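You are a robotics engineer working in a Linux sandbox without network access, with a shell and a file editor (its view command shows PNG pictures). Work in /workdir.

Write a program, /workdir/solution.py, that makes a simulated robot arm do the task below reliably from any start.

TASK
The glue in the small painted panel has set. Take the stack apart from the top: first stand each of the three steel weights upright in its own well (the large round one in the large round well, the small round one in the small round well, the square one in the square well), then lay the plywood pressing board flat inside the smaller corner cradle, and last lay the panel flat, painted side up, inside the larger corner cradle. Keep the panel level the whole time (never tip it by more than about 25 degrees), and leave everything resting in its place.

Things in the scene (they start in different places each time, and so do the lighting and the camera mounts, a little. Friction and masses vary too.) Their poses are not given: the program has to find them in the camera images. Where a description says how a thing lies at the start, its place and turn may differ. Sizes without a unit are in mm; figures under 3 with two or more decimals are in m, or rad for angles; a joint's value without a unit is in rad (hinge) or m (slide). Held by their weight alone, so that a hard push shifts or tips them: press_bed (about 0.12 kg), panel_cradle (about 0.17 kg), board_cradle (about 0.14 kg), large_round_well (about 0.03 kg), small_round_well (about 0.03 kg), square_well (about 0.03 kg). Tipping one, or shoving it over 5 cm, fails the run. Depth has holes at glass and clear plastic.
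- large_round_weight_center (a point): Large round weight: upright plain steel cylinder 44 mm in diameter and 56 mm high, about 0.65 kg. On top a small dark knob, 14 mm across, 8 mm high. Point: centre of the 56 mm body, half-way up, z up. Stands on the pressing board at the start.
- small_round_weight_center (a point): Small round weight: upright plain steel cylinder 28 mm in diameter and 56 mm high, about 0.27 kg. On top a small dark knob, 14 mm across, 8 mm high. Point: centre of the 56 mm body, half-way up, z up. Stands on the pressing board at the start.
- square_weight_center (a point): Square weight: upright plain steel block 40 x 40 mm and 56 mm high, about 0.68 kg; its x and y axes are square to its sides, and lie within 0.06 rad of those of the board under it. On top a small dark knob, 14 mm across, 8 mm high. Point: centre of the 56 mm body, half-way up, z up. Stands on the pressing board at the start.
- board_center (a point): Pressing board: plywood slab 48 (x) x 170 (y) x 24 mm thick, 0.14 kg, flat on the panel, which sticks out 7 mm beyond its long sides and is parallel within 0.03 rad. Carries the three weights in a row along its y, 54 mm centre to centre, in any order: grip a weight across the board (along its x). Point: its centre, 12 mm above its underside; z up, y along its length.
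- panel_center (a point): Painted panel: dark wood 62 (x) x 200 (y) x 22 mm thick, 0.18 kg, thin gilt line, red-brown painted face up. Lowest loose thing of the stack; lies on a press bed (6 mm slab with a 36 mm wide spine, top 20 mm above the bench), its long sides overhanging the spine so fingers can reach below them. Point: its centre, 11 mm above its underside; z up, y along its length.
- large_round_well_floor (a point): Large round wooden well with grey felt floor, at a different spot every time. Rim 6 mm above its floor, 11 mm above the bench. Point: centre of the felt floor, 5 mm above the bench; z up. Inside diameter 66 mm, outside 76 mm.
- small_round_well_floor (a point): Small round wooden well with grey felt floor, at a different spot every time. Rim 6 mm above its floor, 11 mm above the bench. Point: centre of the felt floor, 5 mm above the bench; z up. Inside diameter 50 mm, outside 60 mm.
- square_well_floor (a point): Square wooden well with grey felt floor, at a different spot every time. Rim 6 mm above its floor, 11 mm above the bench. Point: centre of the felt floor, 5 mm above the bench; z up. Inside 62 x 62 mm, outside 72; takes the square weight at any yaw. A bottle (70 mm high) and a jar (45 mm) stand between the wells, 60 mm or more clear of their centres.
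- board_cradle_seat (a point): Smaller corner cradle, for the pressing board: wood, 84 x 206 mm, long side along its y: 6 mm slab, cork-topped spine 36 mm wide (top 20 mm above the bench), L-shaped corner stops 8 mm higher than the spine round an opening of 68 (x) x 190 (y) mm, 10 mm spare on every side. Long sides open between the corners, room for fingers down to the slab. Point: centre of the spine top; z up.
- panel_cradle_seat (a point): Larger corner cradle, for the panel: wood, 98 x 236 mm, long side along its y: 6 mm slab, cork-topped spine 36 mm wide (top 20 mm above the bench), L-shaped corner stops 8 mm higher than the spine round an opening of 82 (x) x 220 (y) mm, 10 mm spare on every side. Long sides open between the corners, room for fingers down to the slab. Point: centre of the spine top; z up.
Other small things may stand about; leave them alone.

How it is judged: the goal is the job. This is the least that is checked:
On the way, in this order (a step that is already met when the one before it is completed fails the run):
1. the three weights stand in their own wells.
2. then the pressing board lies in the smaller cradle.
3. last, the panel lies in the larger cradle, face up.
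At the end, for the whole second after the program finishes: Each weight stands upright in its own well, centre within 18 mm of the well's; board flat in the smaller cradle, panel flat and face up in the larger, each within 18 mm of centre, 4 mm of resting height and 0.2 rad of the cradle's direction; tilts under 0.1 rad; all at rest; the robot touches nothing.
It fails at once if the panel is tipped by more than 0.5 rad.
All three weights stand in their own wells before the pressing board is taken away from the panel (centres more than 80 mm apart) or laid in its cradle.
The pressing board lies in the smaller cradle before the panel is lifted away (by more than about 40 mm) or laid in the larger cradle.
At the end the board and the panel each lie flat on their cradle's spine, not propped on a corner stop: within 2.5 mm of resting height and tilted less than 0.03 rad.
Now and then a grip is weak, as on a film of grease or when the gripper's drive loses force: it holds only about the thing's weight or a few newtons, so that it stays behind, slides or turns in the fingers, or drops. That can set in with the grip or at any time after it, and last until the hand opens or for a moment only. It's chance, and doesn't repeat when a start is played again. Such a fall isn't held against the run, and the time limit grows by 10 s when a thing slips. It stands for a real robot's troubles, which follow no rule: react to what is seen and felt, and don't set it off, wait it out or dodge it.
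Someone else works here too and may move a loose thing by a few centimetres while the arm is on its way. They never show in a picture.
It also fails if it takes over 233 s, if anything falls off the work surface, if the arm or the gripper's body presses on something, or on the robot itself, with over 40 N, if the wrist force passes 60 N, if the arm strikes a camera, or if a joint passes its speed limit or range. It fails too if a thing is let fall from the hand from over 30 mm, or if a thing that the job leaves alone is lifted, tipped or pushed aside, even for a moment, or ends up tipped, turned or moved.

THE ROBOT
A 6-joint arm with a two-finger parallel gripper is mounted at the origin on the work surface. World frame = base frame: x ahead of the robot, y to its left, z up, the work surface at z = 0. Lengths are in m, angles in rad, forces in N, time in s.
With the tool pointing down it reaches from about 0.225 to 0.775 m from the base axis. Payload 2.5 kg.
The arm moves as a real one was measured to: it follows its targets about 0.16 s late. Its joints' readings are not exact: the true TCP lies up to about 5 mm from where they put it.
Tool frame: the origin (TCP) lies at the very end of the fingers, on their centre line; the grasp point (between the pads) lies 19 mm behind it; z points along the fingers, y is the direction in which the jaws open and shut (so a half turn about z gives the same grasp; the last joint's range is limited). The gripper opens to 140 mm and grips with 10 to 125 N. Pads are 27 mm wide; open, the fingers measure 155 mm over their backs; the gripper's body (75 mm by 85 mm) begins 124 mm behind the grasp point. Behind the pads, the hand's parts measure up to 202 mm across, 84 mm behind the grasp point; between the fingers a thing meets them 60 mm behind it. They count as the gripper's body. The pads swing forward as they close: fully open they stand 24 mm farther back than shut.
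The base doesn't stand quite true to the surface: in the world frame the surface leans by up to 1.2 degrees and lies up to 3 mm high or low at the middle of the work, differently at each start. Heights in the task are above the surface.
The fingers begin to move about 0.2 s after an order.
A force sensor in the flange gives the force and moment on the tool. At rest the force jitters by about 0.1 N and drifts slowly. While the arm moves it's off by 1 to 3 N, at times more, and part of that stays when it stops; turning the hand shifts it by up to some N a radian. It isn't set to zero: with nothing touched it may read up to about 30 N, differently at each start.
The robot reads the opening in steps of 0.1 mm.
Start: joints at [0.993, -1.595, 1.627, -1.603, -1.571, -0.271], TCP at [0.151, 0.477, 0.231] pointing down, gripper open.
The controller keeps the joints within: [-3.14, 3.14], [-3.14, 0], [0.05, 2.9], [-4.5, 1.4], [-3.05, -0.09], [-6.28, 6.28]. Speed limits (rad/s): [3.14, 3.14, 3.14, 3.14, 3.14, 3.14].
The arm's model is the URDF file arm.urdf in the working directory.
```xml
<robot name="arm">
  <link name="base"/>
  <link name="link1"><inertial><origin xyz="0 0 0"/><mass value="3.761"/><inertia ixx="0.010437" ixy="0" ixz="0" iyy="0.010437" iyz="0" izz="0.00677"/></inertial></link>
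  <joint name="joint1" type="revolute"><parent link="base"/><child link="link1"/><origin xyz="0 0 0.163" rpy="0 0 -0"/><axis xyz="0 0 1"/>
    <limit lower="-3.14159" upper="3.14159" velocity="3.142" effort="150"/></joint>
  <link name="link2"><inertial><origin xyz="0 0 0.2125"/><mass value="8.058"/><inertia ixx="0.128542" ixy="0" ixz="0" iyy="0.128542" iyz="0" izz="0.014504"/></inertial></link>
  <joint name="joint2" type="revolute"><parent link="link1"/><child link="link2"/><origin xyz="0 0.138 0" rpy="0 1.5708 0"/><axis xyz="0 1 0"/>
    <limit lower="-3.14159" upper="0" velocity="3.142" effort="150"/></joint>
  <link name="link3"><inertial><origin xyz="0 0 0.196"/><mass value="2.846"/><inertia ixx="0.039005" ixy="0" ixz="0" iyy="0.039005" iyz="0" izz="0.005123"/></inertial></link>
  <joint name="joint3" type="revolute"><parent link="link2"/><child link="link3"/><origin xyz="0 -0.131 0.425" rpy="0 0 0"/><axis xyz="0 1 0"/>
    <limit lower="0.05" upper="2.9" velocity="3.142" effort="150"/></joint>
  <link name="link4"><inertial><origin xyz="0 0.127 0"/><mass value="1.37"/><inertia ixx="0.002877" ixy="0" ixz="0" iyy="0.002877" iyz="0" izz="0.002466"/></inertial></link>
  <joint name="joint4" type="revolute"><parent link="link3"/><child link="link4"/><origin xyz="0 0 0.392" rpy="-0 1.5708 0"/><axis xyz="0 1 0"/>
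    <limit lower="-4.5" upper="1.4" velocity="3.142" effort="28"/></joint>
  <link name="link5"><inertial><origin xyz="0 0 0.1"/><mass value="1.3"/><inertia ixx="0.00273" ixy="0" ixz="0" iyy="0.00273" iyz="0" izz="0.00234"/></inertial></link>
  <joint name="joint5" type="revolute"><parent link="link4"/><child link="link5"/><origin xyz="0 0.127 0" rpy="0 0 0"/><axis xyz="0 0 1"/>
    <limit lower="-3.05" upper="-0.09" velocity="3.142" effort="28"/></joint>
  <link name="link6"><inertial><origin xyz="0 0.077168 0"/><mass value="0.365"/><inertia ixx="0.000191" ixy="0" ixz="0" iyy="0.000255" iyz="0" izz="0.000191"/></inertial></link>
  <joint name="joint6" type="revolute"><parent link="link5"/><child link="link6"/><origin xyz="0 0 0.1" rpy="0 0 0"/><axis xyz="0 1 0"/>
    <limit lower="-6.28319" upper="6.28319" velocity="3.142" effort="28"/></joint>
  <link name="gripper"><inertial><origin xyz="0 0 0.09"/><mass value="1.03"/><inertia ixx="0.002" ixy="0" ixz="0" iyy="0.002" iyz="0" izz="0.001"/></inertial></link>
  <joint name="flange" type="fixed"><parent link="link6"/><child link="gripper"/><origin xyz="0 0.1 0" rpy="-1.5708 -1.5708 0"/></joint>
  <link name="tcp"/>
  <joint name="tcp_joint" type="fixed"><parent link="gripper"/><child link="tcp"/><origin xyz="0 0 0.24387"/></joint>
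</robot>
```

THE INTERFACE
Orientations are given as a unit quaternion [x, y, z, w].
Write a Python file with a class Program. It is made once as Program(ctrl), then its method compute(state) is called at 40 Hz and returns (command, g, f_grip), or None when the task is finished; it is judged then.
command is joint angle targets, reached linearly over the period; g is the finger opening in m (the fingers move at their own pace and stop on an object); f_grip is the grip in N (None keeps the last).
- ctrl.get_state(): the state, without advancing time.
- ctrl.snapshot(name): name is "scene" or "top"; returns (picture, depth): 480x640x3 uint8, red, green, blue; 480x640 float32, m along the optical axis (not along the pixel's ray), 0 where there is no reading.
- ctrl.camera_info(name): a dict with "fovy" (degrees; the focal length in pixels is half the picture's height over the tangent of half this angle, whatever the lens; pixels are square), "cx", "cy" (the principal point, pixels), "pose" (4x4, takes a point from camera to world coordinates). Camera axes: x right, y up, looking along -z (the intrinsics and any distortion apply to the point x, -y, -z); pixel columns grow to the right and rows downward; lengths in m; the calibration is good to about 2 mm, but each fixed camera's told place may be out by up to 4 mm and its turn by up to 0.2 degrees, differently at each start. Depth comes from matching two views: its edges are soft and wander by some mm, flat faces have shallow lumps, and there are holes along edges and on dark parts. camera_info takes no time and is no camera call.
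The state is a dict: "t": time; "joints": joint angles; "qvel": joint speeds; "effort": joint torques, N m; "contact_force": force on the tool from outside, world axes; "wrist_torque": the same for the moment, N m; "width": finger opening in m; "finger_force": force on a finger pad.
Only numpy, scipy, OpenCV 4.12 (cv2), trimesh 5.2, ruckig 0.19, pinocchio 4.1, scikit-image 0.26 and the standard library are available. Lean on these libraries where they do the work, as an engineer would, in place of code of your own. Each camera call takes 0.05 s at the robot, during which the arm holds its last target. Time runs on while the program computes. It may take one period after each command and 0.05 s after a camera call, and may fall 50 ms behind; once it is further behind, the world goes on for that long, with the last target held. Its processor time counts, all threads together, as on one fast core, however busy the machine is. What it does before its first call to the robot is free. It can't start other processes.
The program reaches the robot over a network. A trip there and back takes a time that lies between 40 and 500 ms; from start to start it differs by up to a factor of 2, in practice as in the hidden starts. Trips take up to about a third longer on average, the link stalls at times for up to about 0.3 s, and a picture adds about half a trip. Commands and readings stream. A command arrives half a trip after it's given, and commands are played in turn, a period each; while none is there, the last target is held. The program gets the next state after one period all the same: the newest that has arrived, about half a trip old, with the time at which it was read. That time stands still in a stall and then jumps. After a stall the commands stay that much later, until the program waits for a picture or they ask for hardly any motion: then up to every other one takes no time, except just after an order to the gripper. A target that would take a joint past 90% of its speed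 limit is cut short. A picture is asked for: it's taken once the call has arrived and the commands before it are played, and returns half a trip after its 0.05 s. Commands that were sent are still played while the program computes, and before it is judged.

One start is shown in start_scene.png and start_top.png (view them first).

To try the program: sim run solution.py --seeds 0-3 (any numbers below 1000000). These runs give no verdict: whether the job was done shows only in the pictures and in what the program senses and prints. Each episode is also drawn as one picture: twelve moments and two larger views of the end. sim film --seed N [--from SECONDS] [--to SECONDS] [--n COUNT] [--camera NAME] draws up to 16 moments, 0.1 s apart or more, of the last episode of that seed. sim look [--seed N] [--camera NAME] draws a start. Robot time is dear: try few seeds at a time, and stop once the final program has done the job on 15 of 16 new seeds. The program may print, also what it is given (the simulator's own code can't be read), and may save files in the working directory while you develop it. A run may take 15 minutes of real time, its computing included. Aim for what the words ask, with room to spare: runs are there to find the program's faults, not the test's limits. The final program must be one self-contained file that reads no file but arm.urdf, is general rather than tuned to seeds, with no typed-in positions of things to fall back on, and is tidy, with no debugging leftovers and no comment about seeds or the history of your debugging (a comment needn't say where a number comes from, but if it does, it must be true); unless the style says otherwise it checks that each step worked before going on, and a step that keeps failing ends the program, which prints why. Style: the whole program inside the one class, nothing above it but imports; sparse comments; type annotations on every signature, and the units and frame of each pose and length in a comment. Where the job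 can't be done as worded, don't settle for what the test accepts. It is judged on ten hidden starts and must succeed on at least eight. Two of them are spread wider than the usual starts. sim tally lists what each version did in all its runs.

View /workdir/start_scene.png

View /workdir/start_top.png

```bash
cd /workdir; ls -la; sim --help; sim run --help; sim look --help; sim film --help; nproc; python --version
```

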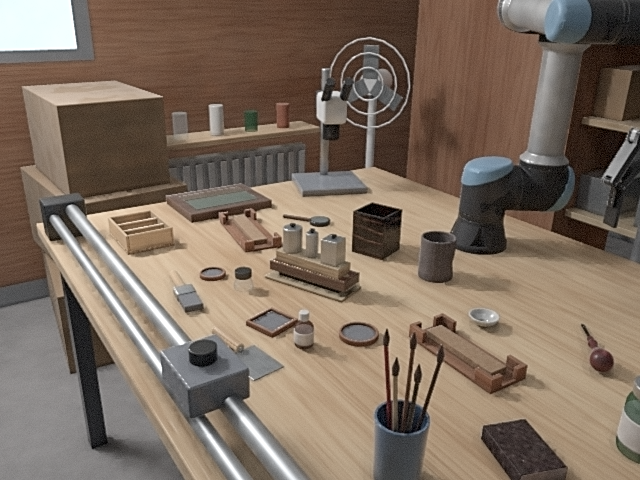

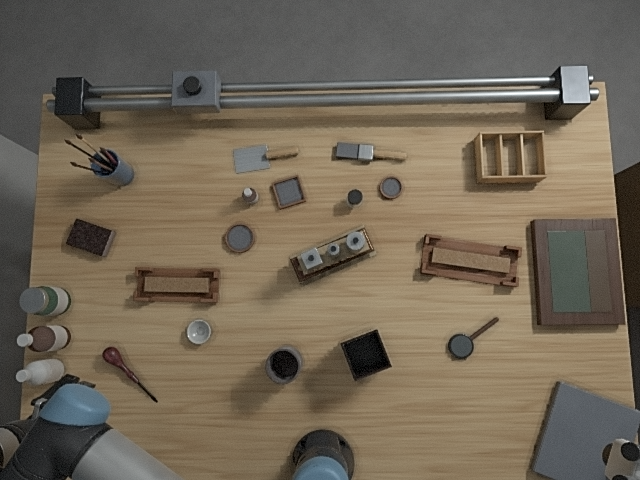

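```text
total 944
drwxr-xr-x  3 agent agent   4096 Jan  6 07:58 .
drwxr-xr-x 23 root  root    4096 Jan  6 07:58 ..
-rw-r--r--  1 agent agent   2854 Jan  1  1970 arm.urdf
drwxr-xr-x  2 agent agent   4096 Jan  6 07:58 pics
-rw-r--r--  1 agent agent 510286 Jan  1  1970 start_scene.png
-rw-r--r--  1 agent agent 434735 Jan  1  1970 start_top.png
usage: sim [-h] {run,look,film,tally} ...

positional arguments:
  {run,look,film,tally}

options:
  -h, --help            show this help message and exit
usage: sim run [-h] [--seeds SEEDS] [--film] program

positional arguments:
  program

options:
  -h, --help     show this help message and exit
  --seeds SEEDS
  --film
usage: sim look [-h] [--seed SEED] [--camera CAMERA]

options:
  -h, --help       show this help message and exit
  --seed SEED
  --camera CAMERA
usage: sim film [-h] [--seed SEED] [--from START] [--to STOP] [--n N]
                [--camera CAMERA]

options:
  -h, --help       show this help message and exit
  --seed SEED
  --from START
  --to STOP
  --n N
  --camera CAMERA
4
Python 3.13.15
```

```bash
cd /workdir; mkdir -p data; cat > grab.py <<'E'
import numpy as np, pickle, time, glob
class Program:
    def __init__(s, ctrl):
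        s.c=ctrl; s.n=0
    def compute(s, st):
        d={'state':st,'top':[],'scene':[]}
        for n in ('top','scene'):
            d[n+'_info']=s.c.camera_info(n)
        for i in range(4):
            for n in ('top','scene'):
                d[n].append(s.c.snapshot(n)); print(n, s.c.get_state()['t'])
        k=int(abs(d['top_info']['pose'][0][3])*1e7)
        pickle.dump(d,open(f'/workdir/data/g_{k}.pkl','wb'))
        print(k,st,d['top_info'],d['scene_info'])
        return None
E
time sim run grab.py --seeds 0-3; ls data pics
```

```text
seed 0: ran (4.42 s)
  peaks (forces smoothed over 0.04 s; joint_speed as a share of its limit): {'wrist_N': 0.03, 'joint_speed': 0.0}
  printed:
    top 0.2667
    scene 0.6667
    top 1.0667
    scene 1.4333
    top 1.825
    scene 2.2
    top 2.5667
    scene 3.0167
    3298854 {'t': 0.0, 'joints': array([ 0.9927  , -1.5945  ,  1.627212, -1.6035  , -1.5708  , -0.27132 ]), 'qvel': array([ 3.43893193e-04, -2.19587340e-04, -9.17790624e-04,  2.04044108e-04,
           -5.91259204e-04,  4.44926436e-05]), 'effort': array([-3.66169308e-03, -2.31548194e+01, -2.36785924e+01, -2.61983138e+00,
           -5.31880331e-03,  1.50943641e-03]), 'contact_force': array([  4.042928  ,   7.50029572, -12.54575788]), 'wrist_torque': array([ 0.18852401, -0.24159249, -0.08279682]), 'finger_force': 0.0, 'width': 0.13995} {'fovy': 52.1175983527047, 'cx': 318.48196202100496, 'cy': 249.37588209268642, 'pose': array([[-0.00588681,  0.98559234, -0.16903572,  0.3298855 ],
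           [-0.99994092, -0.00734664, -0.00801205, -0.03464932],
           [-0.00913846,  0.16897857,  0.98557736,  1.21250298],
           [ 0.        ,  0.        ,  0.        ,  1.        ]])} {'fovy': 44.15516295499542, 'cx': 316.271285546957, 'cy': 243.69722114262234, 'pose': array([[-0.84549366, -0.22327805,  0.4850643 ,  1.12291999],
           [ 0.53380571, -0.37697892,  0.75692692,  0.94785948],
           [ 0.01385385,  0.89890701,  0.43792038,  0.63130511],
           [ 0.        ,  0.        ,  0.        ,  1.        ]])}
seed 1: ran (3.77 s)
  peaks (forces smoothed over 0.04 s; joint_speed as a share of its limit): {'wrist_N': 0.03, 'joint_speed': 0.0}
  printed:
    top 0.225
    scene 0.5417
    top 0.85
    scene 1.1667
    top 1.4667
    scene 1.7667
    top 2.0833
    scene 2.3833
    3340034 {'t': 0.0, 'joints': array([ 0.9927  , -1.5945  ,  1.6272  , -1.6035  , -1.5708  , -0.271296]), 'qvel': array([-3.54057112e-04,  5.85777791e-05, -6.56079976e-04,  3.97302542e-04,
            6.43081811e-05,  6.27791557e-04]), 'effort': array([-4.74288300e-01, -2.23388474e+01, -2.37248836e+01, -2.65535004e+00,
           -1.46591755e-02,  3.44476668e-03]), 'contact_force': array([ 1.04226544, -7.34290816, -3.24029142]), 'wrist_torque': array([-0.07425695,  0.03055803, -0.08005955]), 'finger_force': 0.0, 'width': 0.13995} {'fovy': 52.1175983527047, 'cx': 318.48196202100496, 'cy': 249.37588209268642, 'pose': array([[-2.03030009e-02,  9.86859175e-01, -1.60302082e-01,
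             3.34003495e-01],
           [-9.99793805e-01, -2.00993237e-02,  2.89211810e-03,
            -1.02983529e-02],
           [-3.67850163e-04,  1.60327747e-01,  9.87063766e-01,
             1.23628599e+00],
           [ 0.00000000e+00,  0.00000000e+00,  0.00000000e+00,
             1.00000000e+00]])} {'fovy': 44.15516295499542, 'cx': 316.271285546957, 'cy': 243.69722114262234, 'pose': array([[-0.8366211 , -0.20678263,  0.50725347,  1.13458721],
           [ 0.5474255 , -0.34901549,  0.76060076,  0.93120586],
           [ 0.0197603 ,  0.91401812,  0.40519181,  0.57187332],
           [ 0.        ,  0.        ,  0.        ,  1.        ]])}
seed 2: ran (5.23 s)
  peaks (forces smoothed over 0.04 s; joint_speed as a share of its limit): {'wrist_N': 0.04, 'joint_speed': 0.0}
  printed:
    top 0.3417
    scene 0.825
    top 1.3
    scene 1.9
    top 2.325
    scene 2.8167
    top 3.3167
    scene 3.7917
    3187063 {'t': 0.0, 'joints': array([ 0.992712, -1.5945  ,  1.6272  , -1.6035  , -1.5708  , -0.271296]), 'qvel': array([ 2.73903520e-04, -2.70694882e-04,  4.02432711e-04, -4.26302274e-04,
            4.41651012e-05, -3.24047358e-04]), 'effort': array([ 1.09437099e-01, -2.33518494e+01, -2.36664174e+01, -2.61121692e+00,
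           -1.64385063e-03, -2.63890516e-03]), 'contact_force': array([ -0.30469507,  -2.63970641, -10.81770163]), 'wrist_torque': array([ 0.08679132,  0.15134355, -0.03816791]), 'finger_force': 0.0, 'width': 0.13995} {'fovy': 52.1175983527047, 'cx': 318.48196202100496, 'cy': 249.37588209268642, 'pose': array([[ 0.01224358,  0.98450086, -0.17495188,  0.31870631],
           [-0.99982285,  0.01455495,  0.0119344 , -0.01138989],
           [ 0.01429584,  0.17477476,  0.98450465,  1.23672986],
           [ 0.        ,  0.        ,  0.        ,  1.        ]])} {'fovy': 44.15516295499542, 'cx': 316.271285546957, 'cy': 243.69722114262234, 'pose': array([[-0.84066039, -0.24758583,  0.48165483,  1.13988894],
           [ 0.54120624, -0.35180939,  0.76375779,  0.95226266],
           [-0.01964492,  0.90273551,  0.42974721,  0.6199905 ],
           [ 0.        ,  0.        ,  0.        ,  1.        ]])}
seed 3: ran (3.84 s)
  peaks (forces smoothed over 0.04 s; joint_speed as a share of its limit): {'wrist_N': 0.03, 'joint_speed': 0.0}
  printed:
    top 0.2417
    scene 0.5333
    top 0.8083
    scene 1.1583
    top 1.45
    scene 1.7583
    top 2.0917
    scene 2.4167
    3128795 {'t': 0.0, 'joints': array([ 0.9927  , -1.5945  ,  1.6272  , -1.6035  , -1.570788, -0.271296]), 'qvel': array([-3.76461404e-04,  3.79956568e-04,  2.55612316e-05,  1.44319896e-04,
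            1.36200614e-04, -3.17793370e-04]), 'effort': array([ 5.54065770e-01, -2.34439442e+01, -2.36594461e+01, -2.60294925e+00,
            3.48721833e-02, -5.10122770e-04]), 'contact_force': array([3.59875471, 0.12000766, 0.59874336]), 'wrist_torque': array([-0.00074547, -0.047465  , -0.02029718]), 'finger_force': 0.0, 'width': 0.13995} {'fovy': 52.1175983527047, 'cx': 318.48196202100496, 'cy': 249.37588209268642, 'pose': array([[ 0.02332856,  0.98639155, -0.16274979,  0.31287954],
           [-0.99964002,  0.02085749, -0.01687563, -0.01744842],
           [-0.01325143,  0.16308489,  0.98652305,  1.23081875],
           [ 0.        ,  0.        ,  0.        ,  1.        ]])} {'fovy': 44.15516295499542, 'cx': 316.271285546957, 'cy': 243.69722114262234, 'pose': array([[-0.84075746, -0.25183793,  0.47927503,  1.12902285],
           [ 0.54103557, -0.35780406,  0.7610892 ,  0.93994557],
           [-0.02018457,  0.89919626,  0.43707971,  0.62242619],
           [ 0.        ,  0.        ,  0.        ,  1.        ]])}
4 run
data:
g_3128795.pkl
g_3187063.pkl
g_3298854.pkl
g_3340034.pkl

pics:

real	0m9.064s
user	0m0.025s
sys	0m0.004s
```

```bash
cd /workdir; sed -i 's/; print(n, s.c.get_state()\[.t.\])//; s/print(k,st.*/print(k)/' grab.py; sim run grab.py --seeds 4-15 | grep -v peaks | paste - - -; ls pics; cat > v.py <<'E'
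import pickle,glob,numpy as np,cv2
fs=sorted(glob.glob('data/g_*.pkl'))
ims=[]
for f in fs:
    d=pickle.load(open(f,'rb')); im=d['top'][0][0][100:420,80:560,::-1].copy(); cv2.putText(im,f[7:14],(5,15),0,.5,(0,0,255)); ims.append(im)
cv2.imwrite('m.png',np.vstack([np.hstack(ims[i:i+4]) for i in range(0,16,4)]))
d=pickle.load(open('data/g_3298854.pkl','rb'))
def hm(d,n,dep):
    i=d[n+'_info'];f=240/np.tan(np.radians(i['fovy'])/2);v,u=np.mgrid[:480,:640]
    P=np.stack([(u-i['cx'])/f*dep,-(v-i['cy'])/f*dep,-dep],-1)@i['pose'][:3,:3].T+i['pose'][:3,3];return P
P=hm(d,'top',d['top'][0][1]);z=P[...,2]
c=cv2.applyColorMap(np.uint8(np.clip((z+.02)/.16,0,1)*255),cv2.COLORMAP_TURBO);c[d['top'][0][1]==0]=0
a=np.vstack([d['top'][0][0][130:400,110:540,::-1],c[130:400,110:540]])
cv2.imwrite('z.png',cv2.resize(a,None,fx=3,fy=3,interpolation=cv2.INTER_NEAREST))
a,b=d['top'][0][1],d['top'][1][1];m=(a>0)&(b>0);print(np.median(abs(a-b)[m]),np.std((a-b)[200:300,240:280]), np.std(d['top'][0][0].astype(float)-d['top'][1][0]))
E
python v.py
```

View /workdir/m.png

View /workdir/z.png

```text
seed 4: ran (4.04 s)	  printed:	    3302360
seed 5: ran (4.96 s)	  printed:	    3247292
seed 6: ran (4.26 s)	  printed:	    3695197
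seed 7: ran (4.13 s)	  printed:	    3017582
seed 8: ran (5.71 s)	  printed:	    3524182
seed 9: ran (4.13 s)	  printed:	    3391325
seed 10: ran (4.56 s)	  printed:	    3670296
seed 11: ran (5.5 s)	  printed:	    3118129
seed 12: ran (4.37 s)	  printed:	    3168420
seed 13: ran (4.13 s)	  printed:	    3628770
seed 14: ran (5.36 s)	  printed:	    3335082
seed 15: ran (4.16 s)	  printed:	    3152996
12 run		
0.0029309988 0.12727365 3.354409357121492
```

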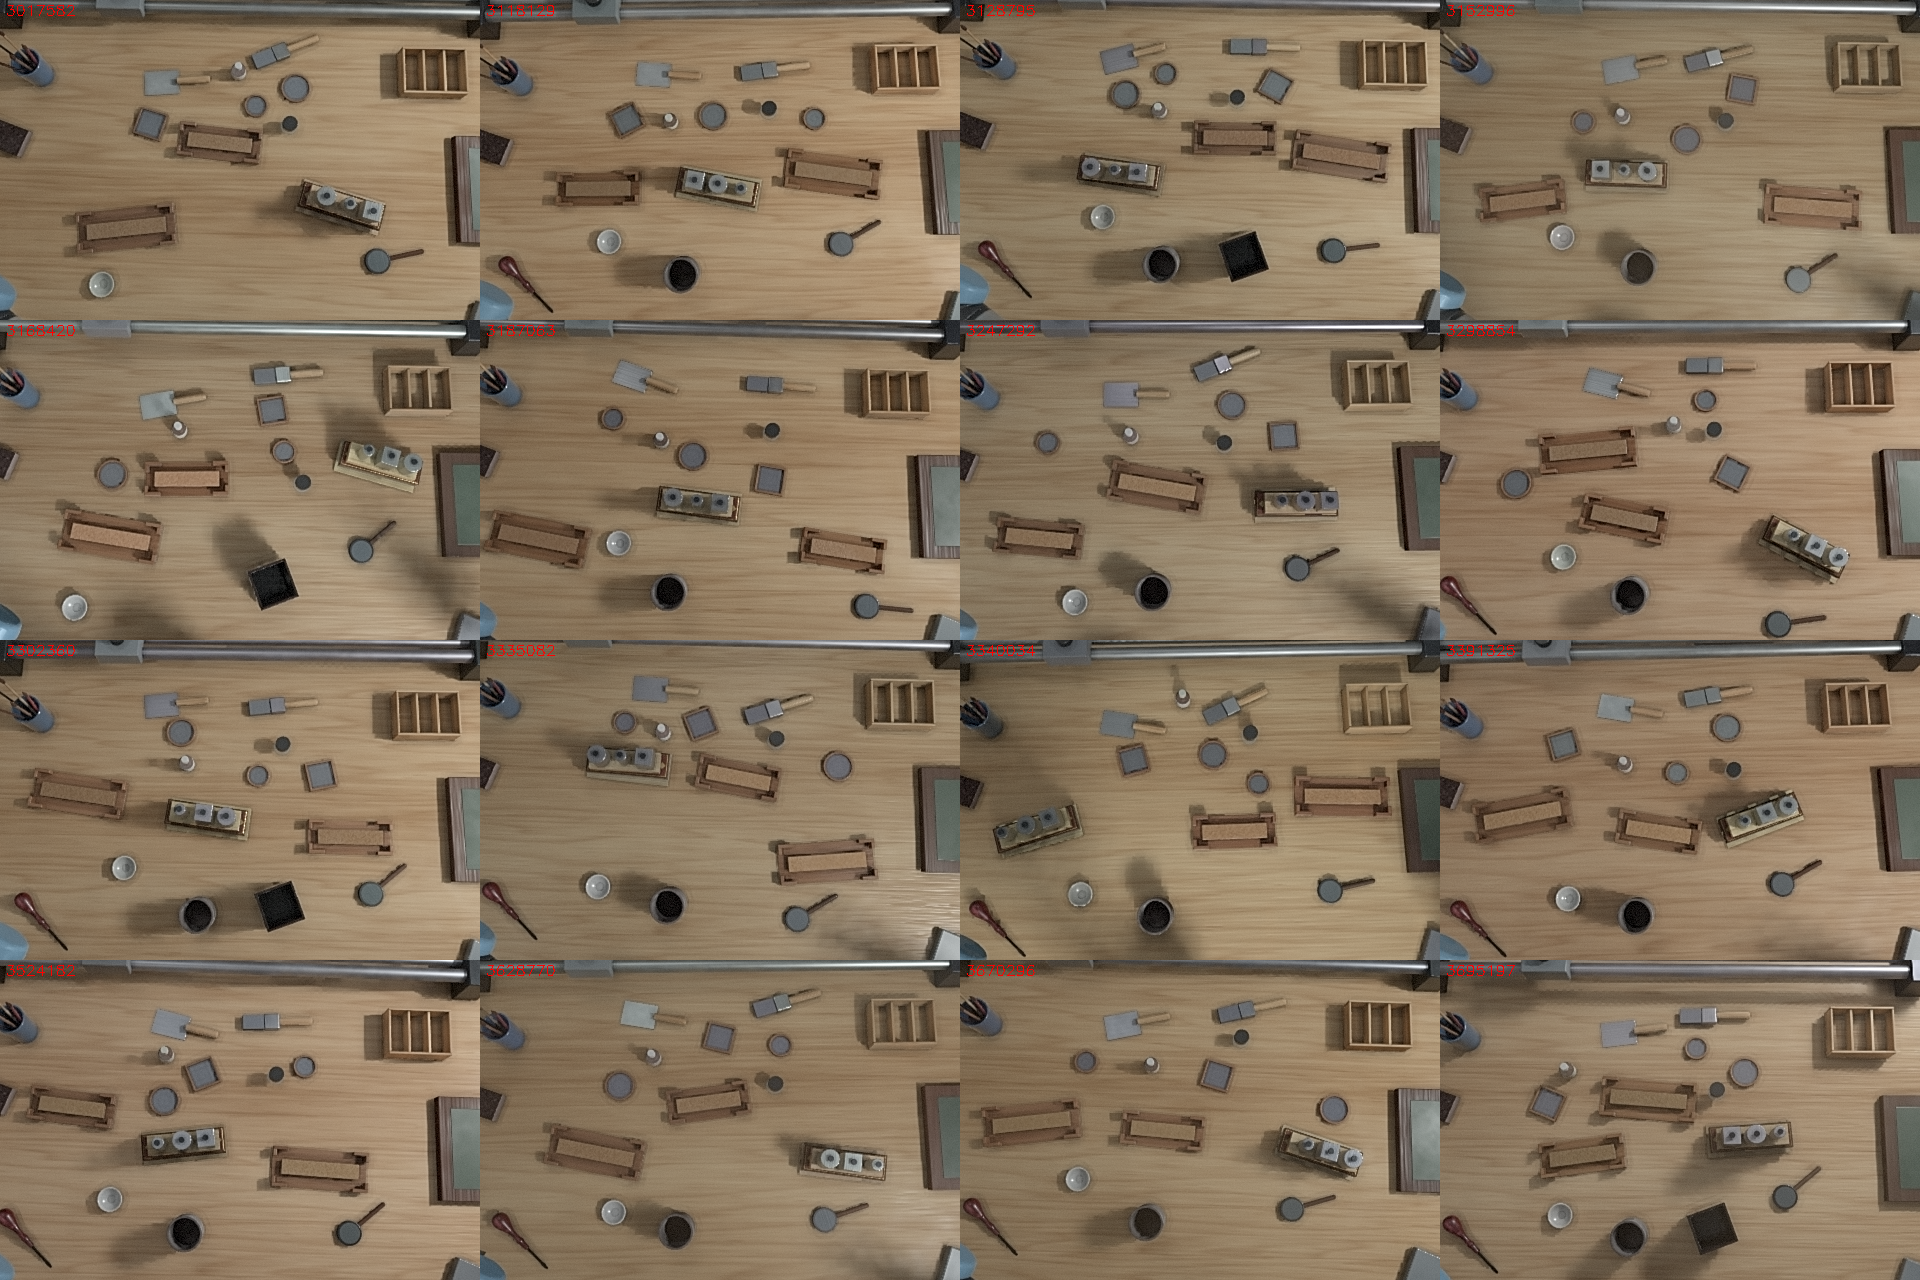

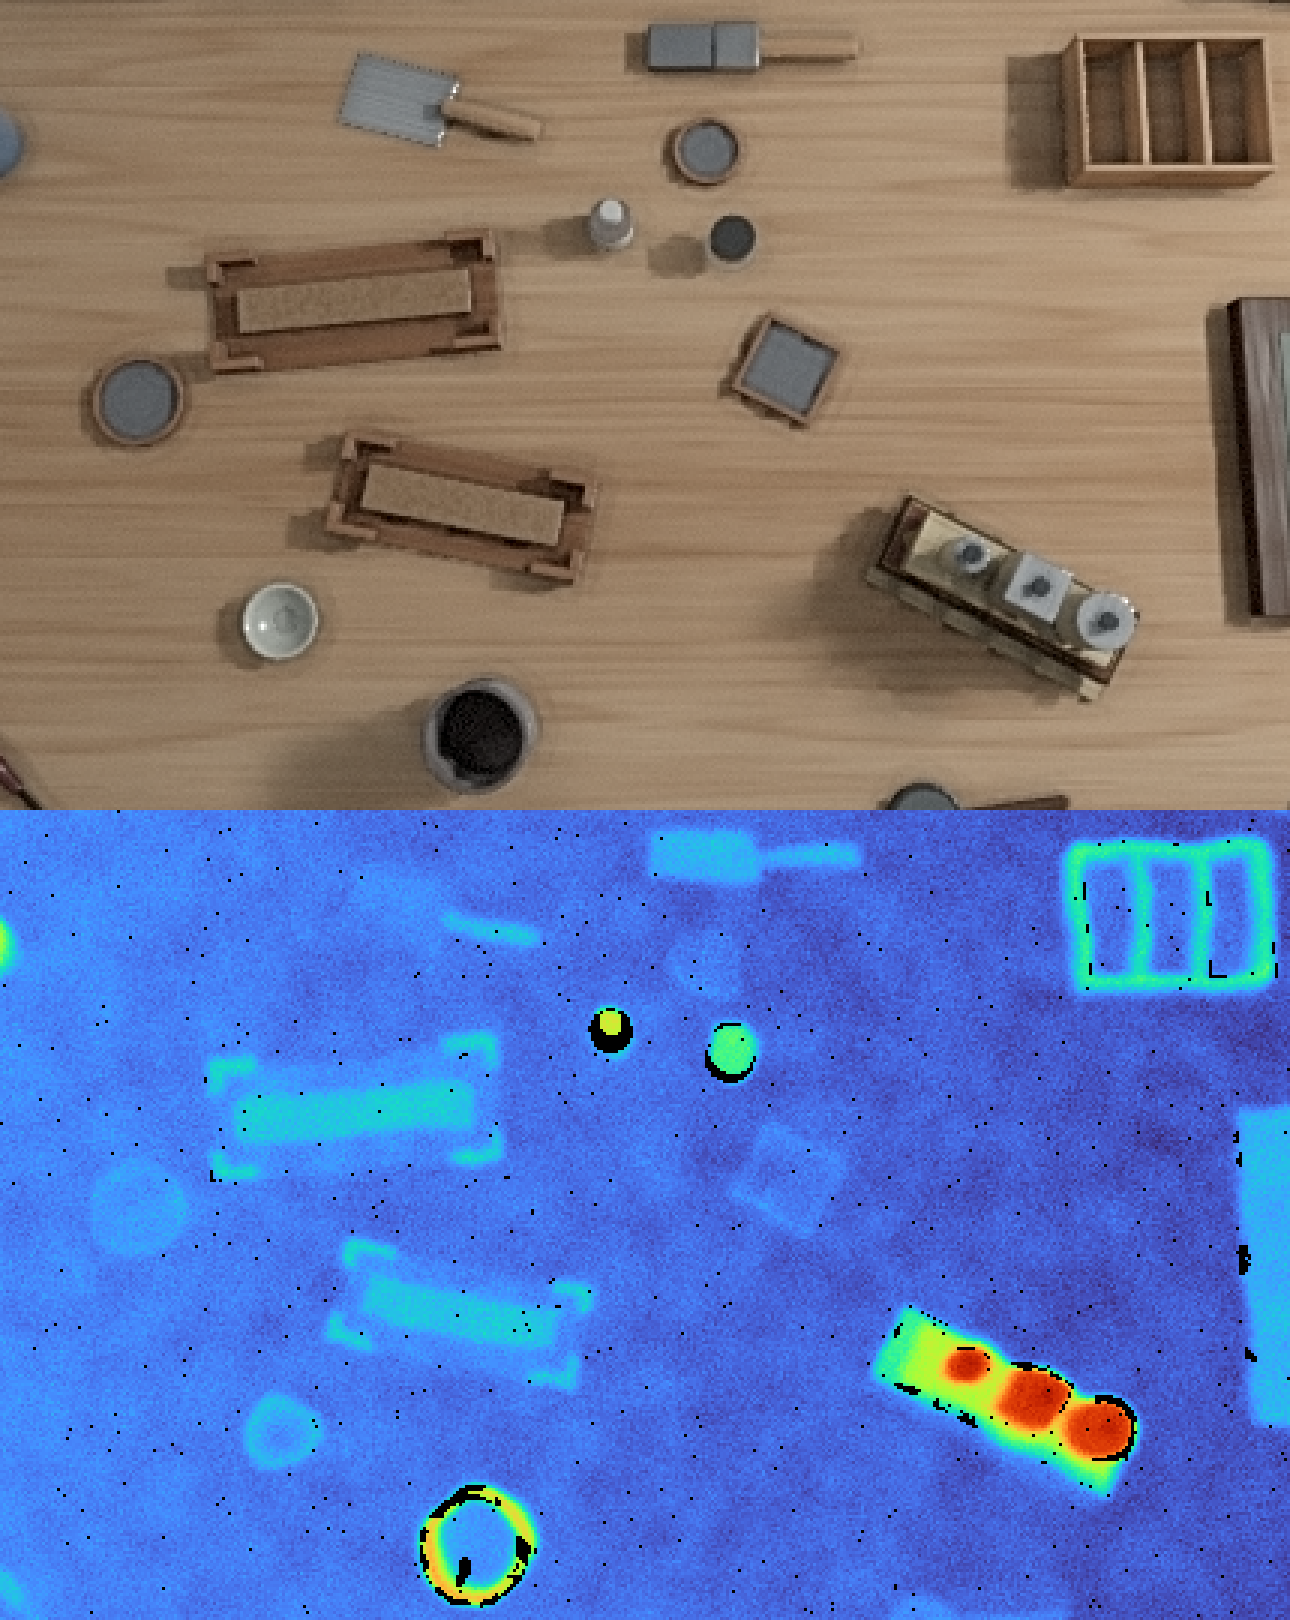

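```bash
cd /workdir; cat > v2.py <<'E'
import pickle,glob,numpy as np,cv2
fs=sorted(glob.glob('data/g_*.pkl'))
def pts(d,n):
    D=np.array([x[1] for x in d[n]]);dep=D.sum(0)/np.maximum((D>0).sum(0),1)
    i=d[n+'_info'];f=240/np.tan(np.radians(i['fovy'])/2);v,u=np.mgrid[:480,:640]
    P=np.stack([(u-i['cx'])/f*dep,-(v-i['cy'])/f*dep,-dep],-1)@i['pose'][:3,:3].T+i['pose'][:3,3];return P,dep>0
out=[]
for k,f in enumerate(fs):
  d=pickle.load(open(f,'rb'));row=[]
  for n in('top','scene'):
    P,ok=pts(d,n);m=ok&(abs(P[...,2])<.03)&(P[...,0]>.2)&(P[...,0]<.8)&(abs(P[...,1])<.5)
    A=np.dstack([P[...,0]-.5,P[...,1],np.ones((480,640))]);mm=m
    for t in(.01,.006,.004,.004):
        c=np.linalg.lstsq(A[mm],P[...,2][mm],rcond=None)[0];r=P[...,2]-A@c;mm=m&(abs(r)<t)
    print(n,np.round(c*1000,1),end=' ')
    row.append(cv2.applyColorMap(np.uint8(np.clip((r+.01)/.02,0,1)*255),cv2.COLORMAP_TURBO))
  print()
  if k<3: out.append(np.hstack(row))
cv2.imwrite('m.png',np.vstack(out))
d=pickle.load(open('data/g_3298854.pkl','rb'))
a=np.mean([x[0] for x in d['top']],0)[...,::-1].astype(np.uint8);b=np.mean([x[0] for x in d['scene']],0)[...,::-1].astype(np.uint8)
cv2.imwrite('z.png',np.vstack([cv2.resize(a[160:380,290:510],None,fx=7,fy=7,interpolation=cv2.INTER_CUBIC)[:,:1500],cv2.resize(b[170:370,160:535],None,fx=4,fy=4,interpolation=cv2.INTER_CUBIC)]))
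E
python v2.py
```

View /workdir/m.png

View /workdir/z.png

```text
top [12.8 15.6  1.6] scene [ 7.3 15.3  3.3] 
top [ 5.6 -7.3 -5.3] scene [ 5.7 -6.8 -2.5] 
top [20.7  3.4 -3.8] scene [21.1  2.8 -2.6] 
top [ 1.6 17.1 -3.9] scene [ 4.3 17.2 -5.5] 
top [14.8 -7.7  0.9] scene [ 16.7 -12.    0.4] 
top [ 4.1 13.6  2.1] scene [ 2.  15.8 -4.7] 
top [-0.7 17.9  0.9] scene [-3.4 14.3  3.6] 
top [ 0.8 12.6  1.2] scene [-4.7 13.5  7.4] 
top [-11.   -1.8   4.4] scene [-15.6  -5.8   9.8] 
top [ 8.8 -9.2 -1.9] scene [10.8 -5.5 -0.4] 
top [-19.    1.3   1.9] scene [-17.3  -2.   -2.7] 
top [-12.7  -7.   -1.9] scene [-13.6  -5.8  -2.8] 
top [-7.2 -3.1  5. ] scene [-5.1 -3.8 -2.9] 
top [-6.7  6.7  6.5] scene [-9.5  4.2 -0.6] 
top [-14.3  10.4   5.4] scene [-11.2   8.9   1.7] 
top [-12.9   2.2   2.1] scene [-13.2   3.6   4.7]
```

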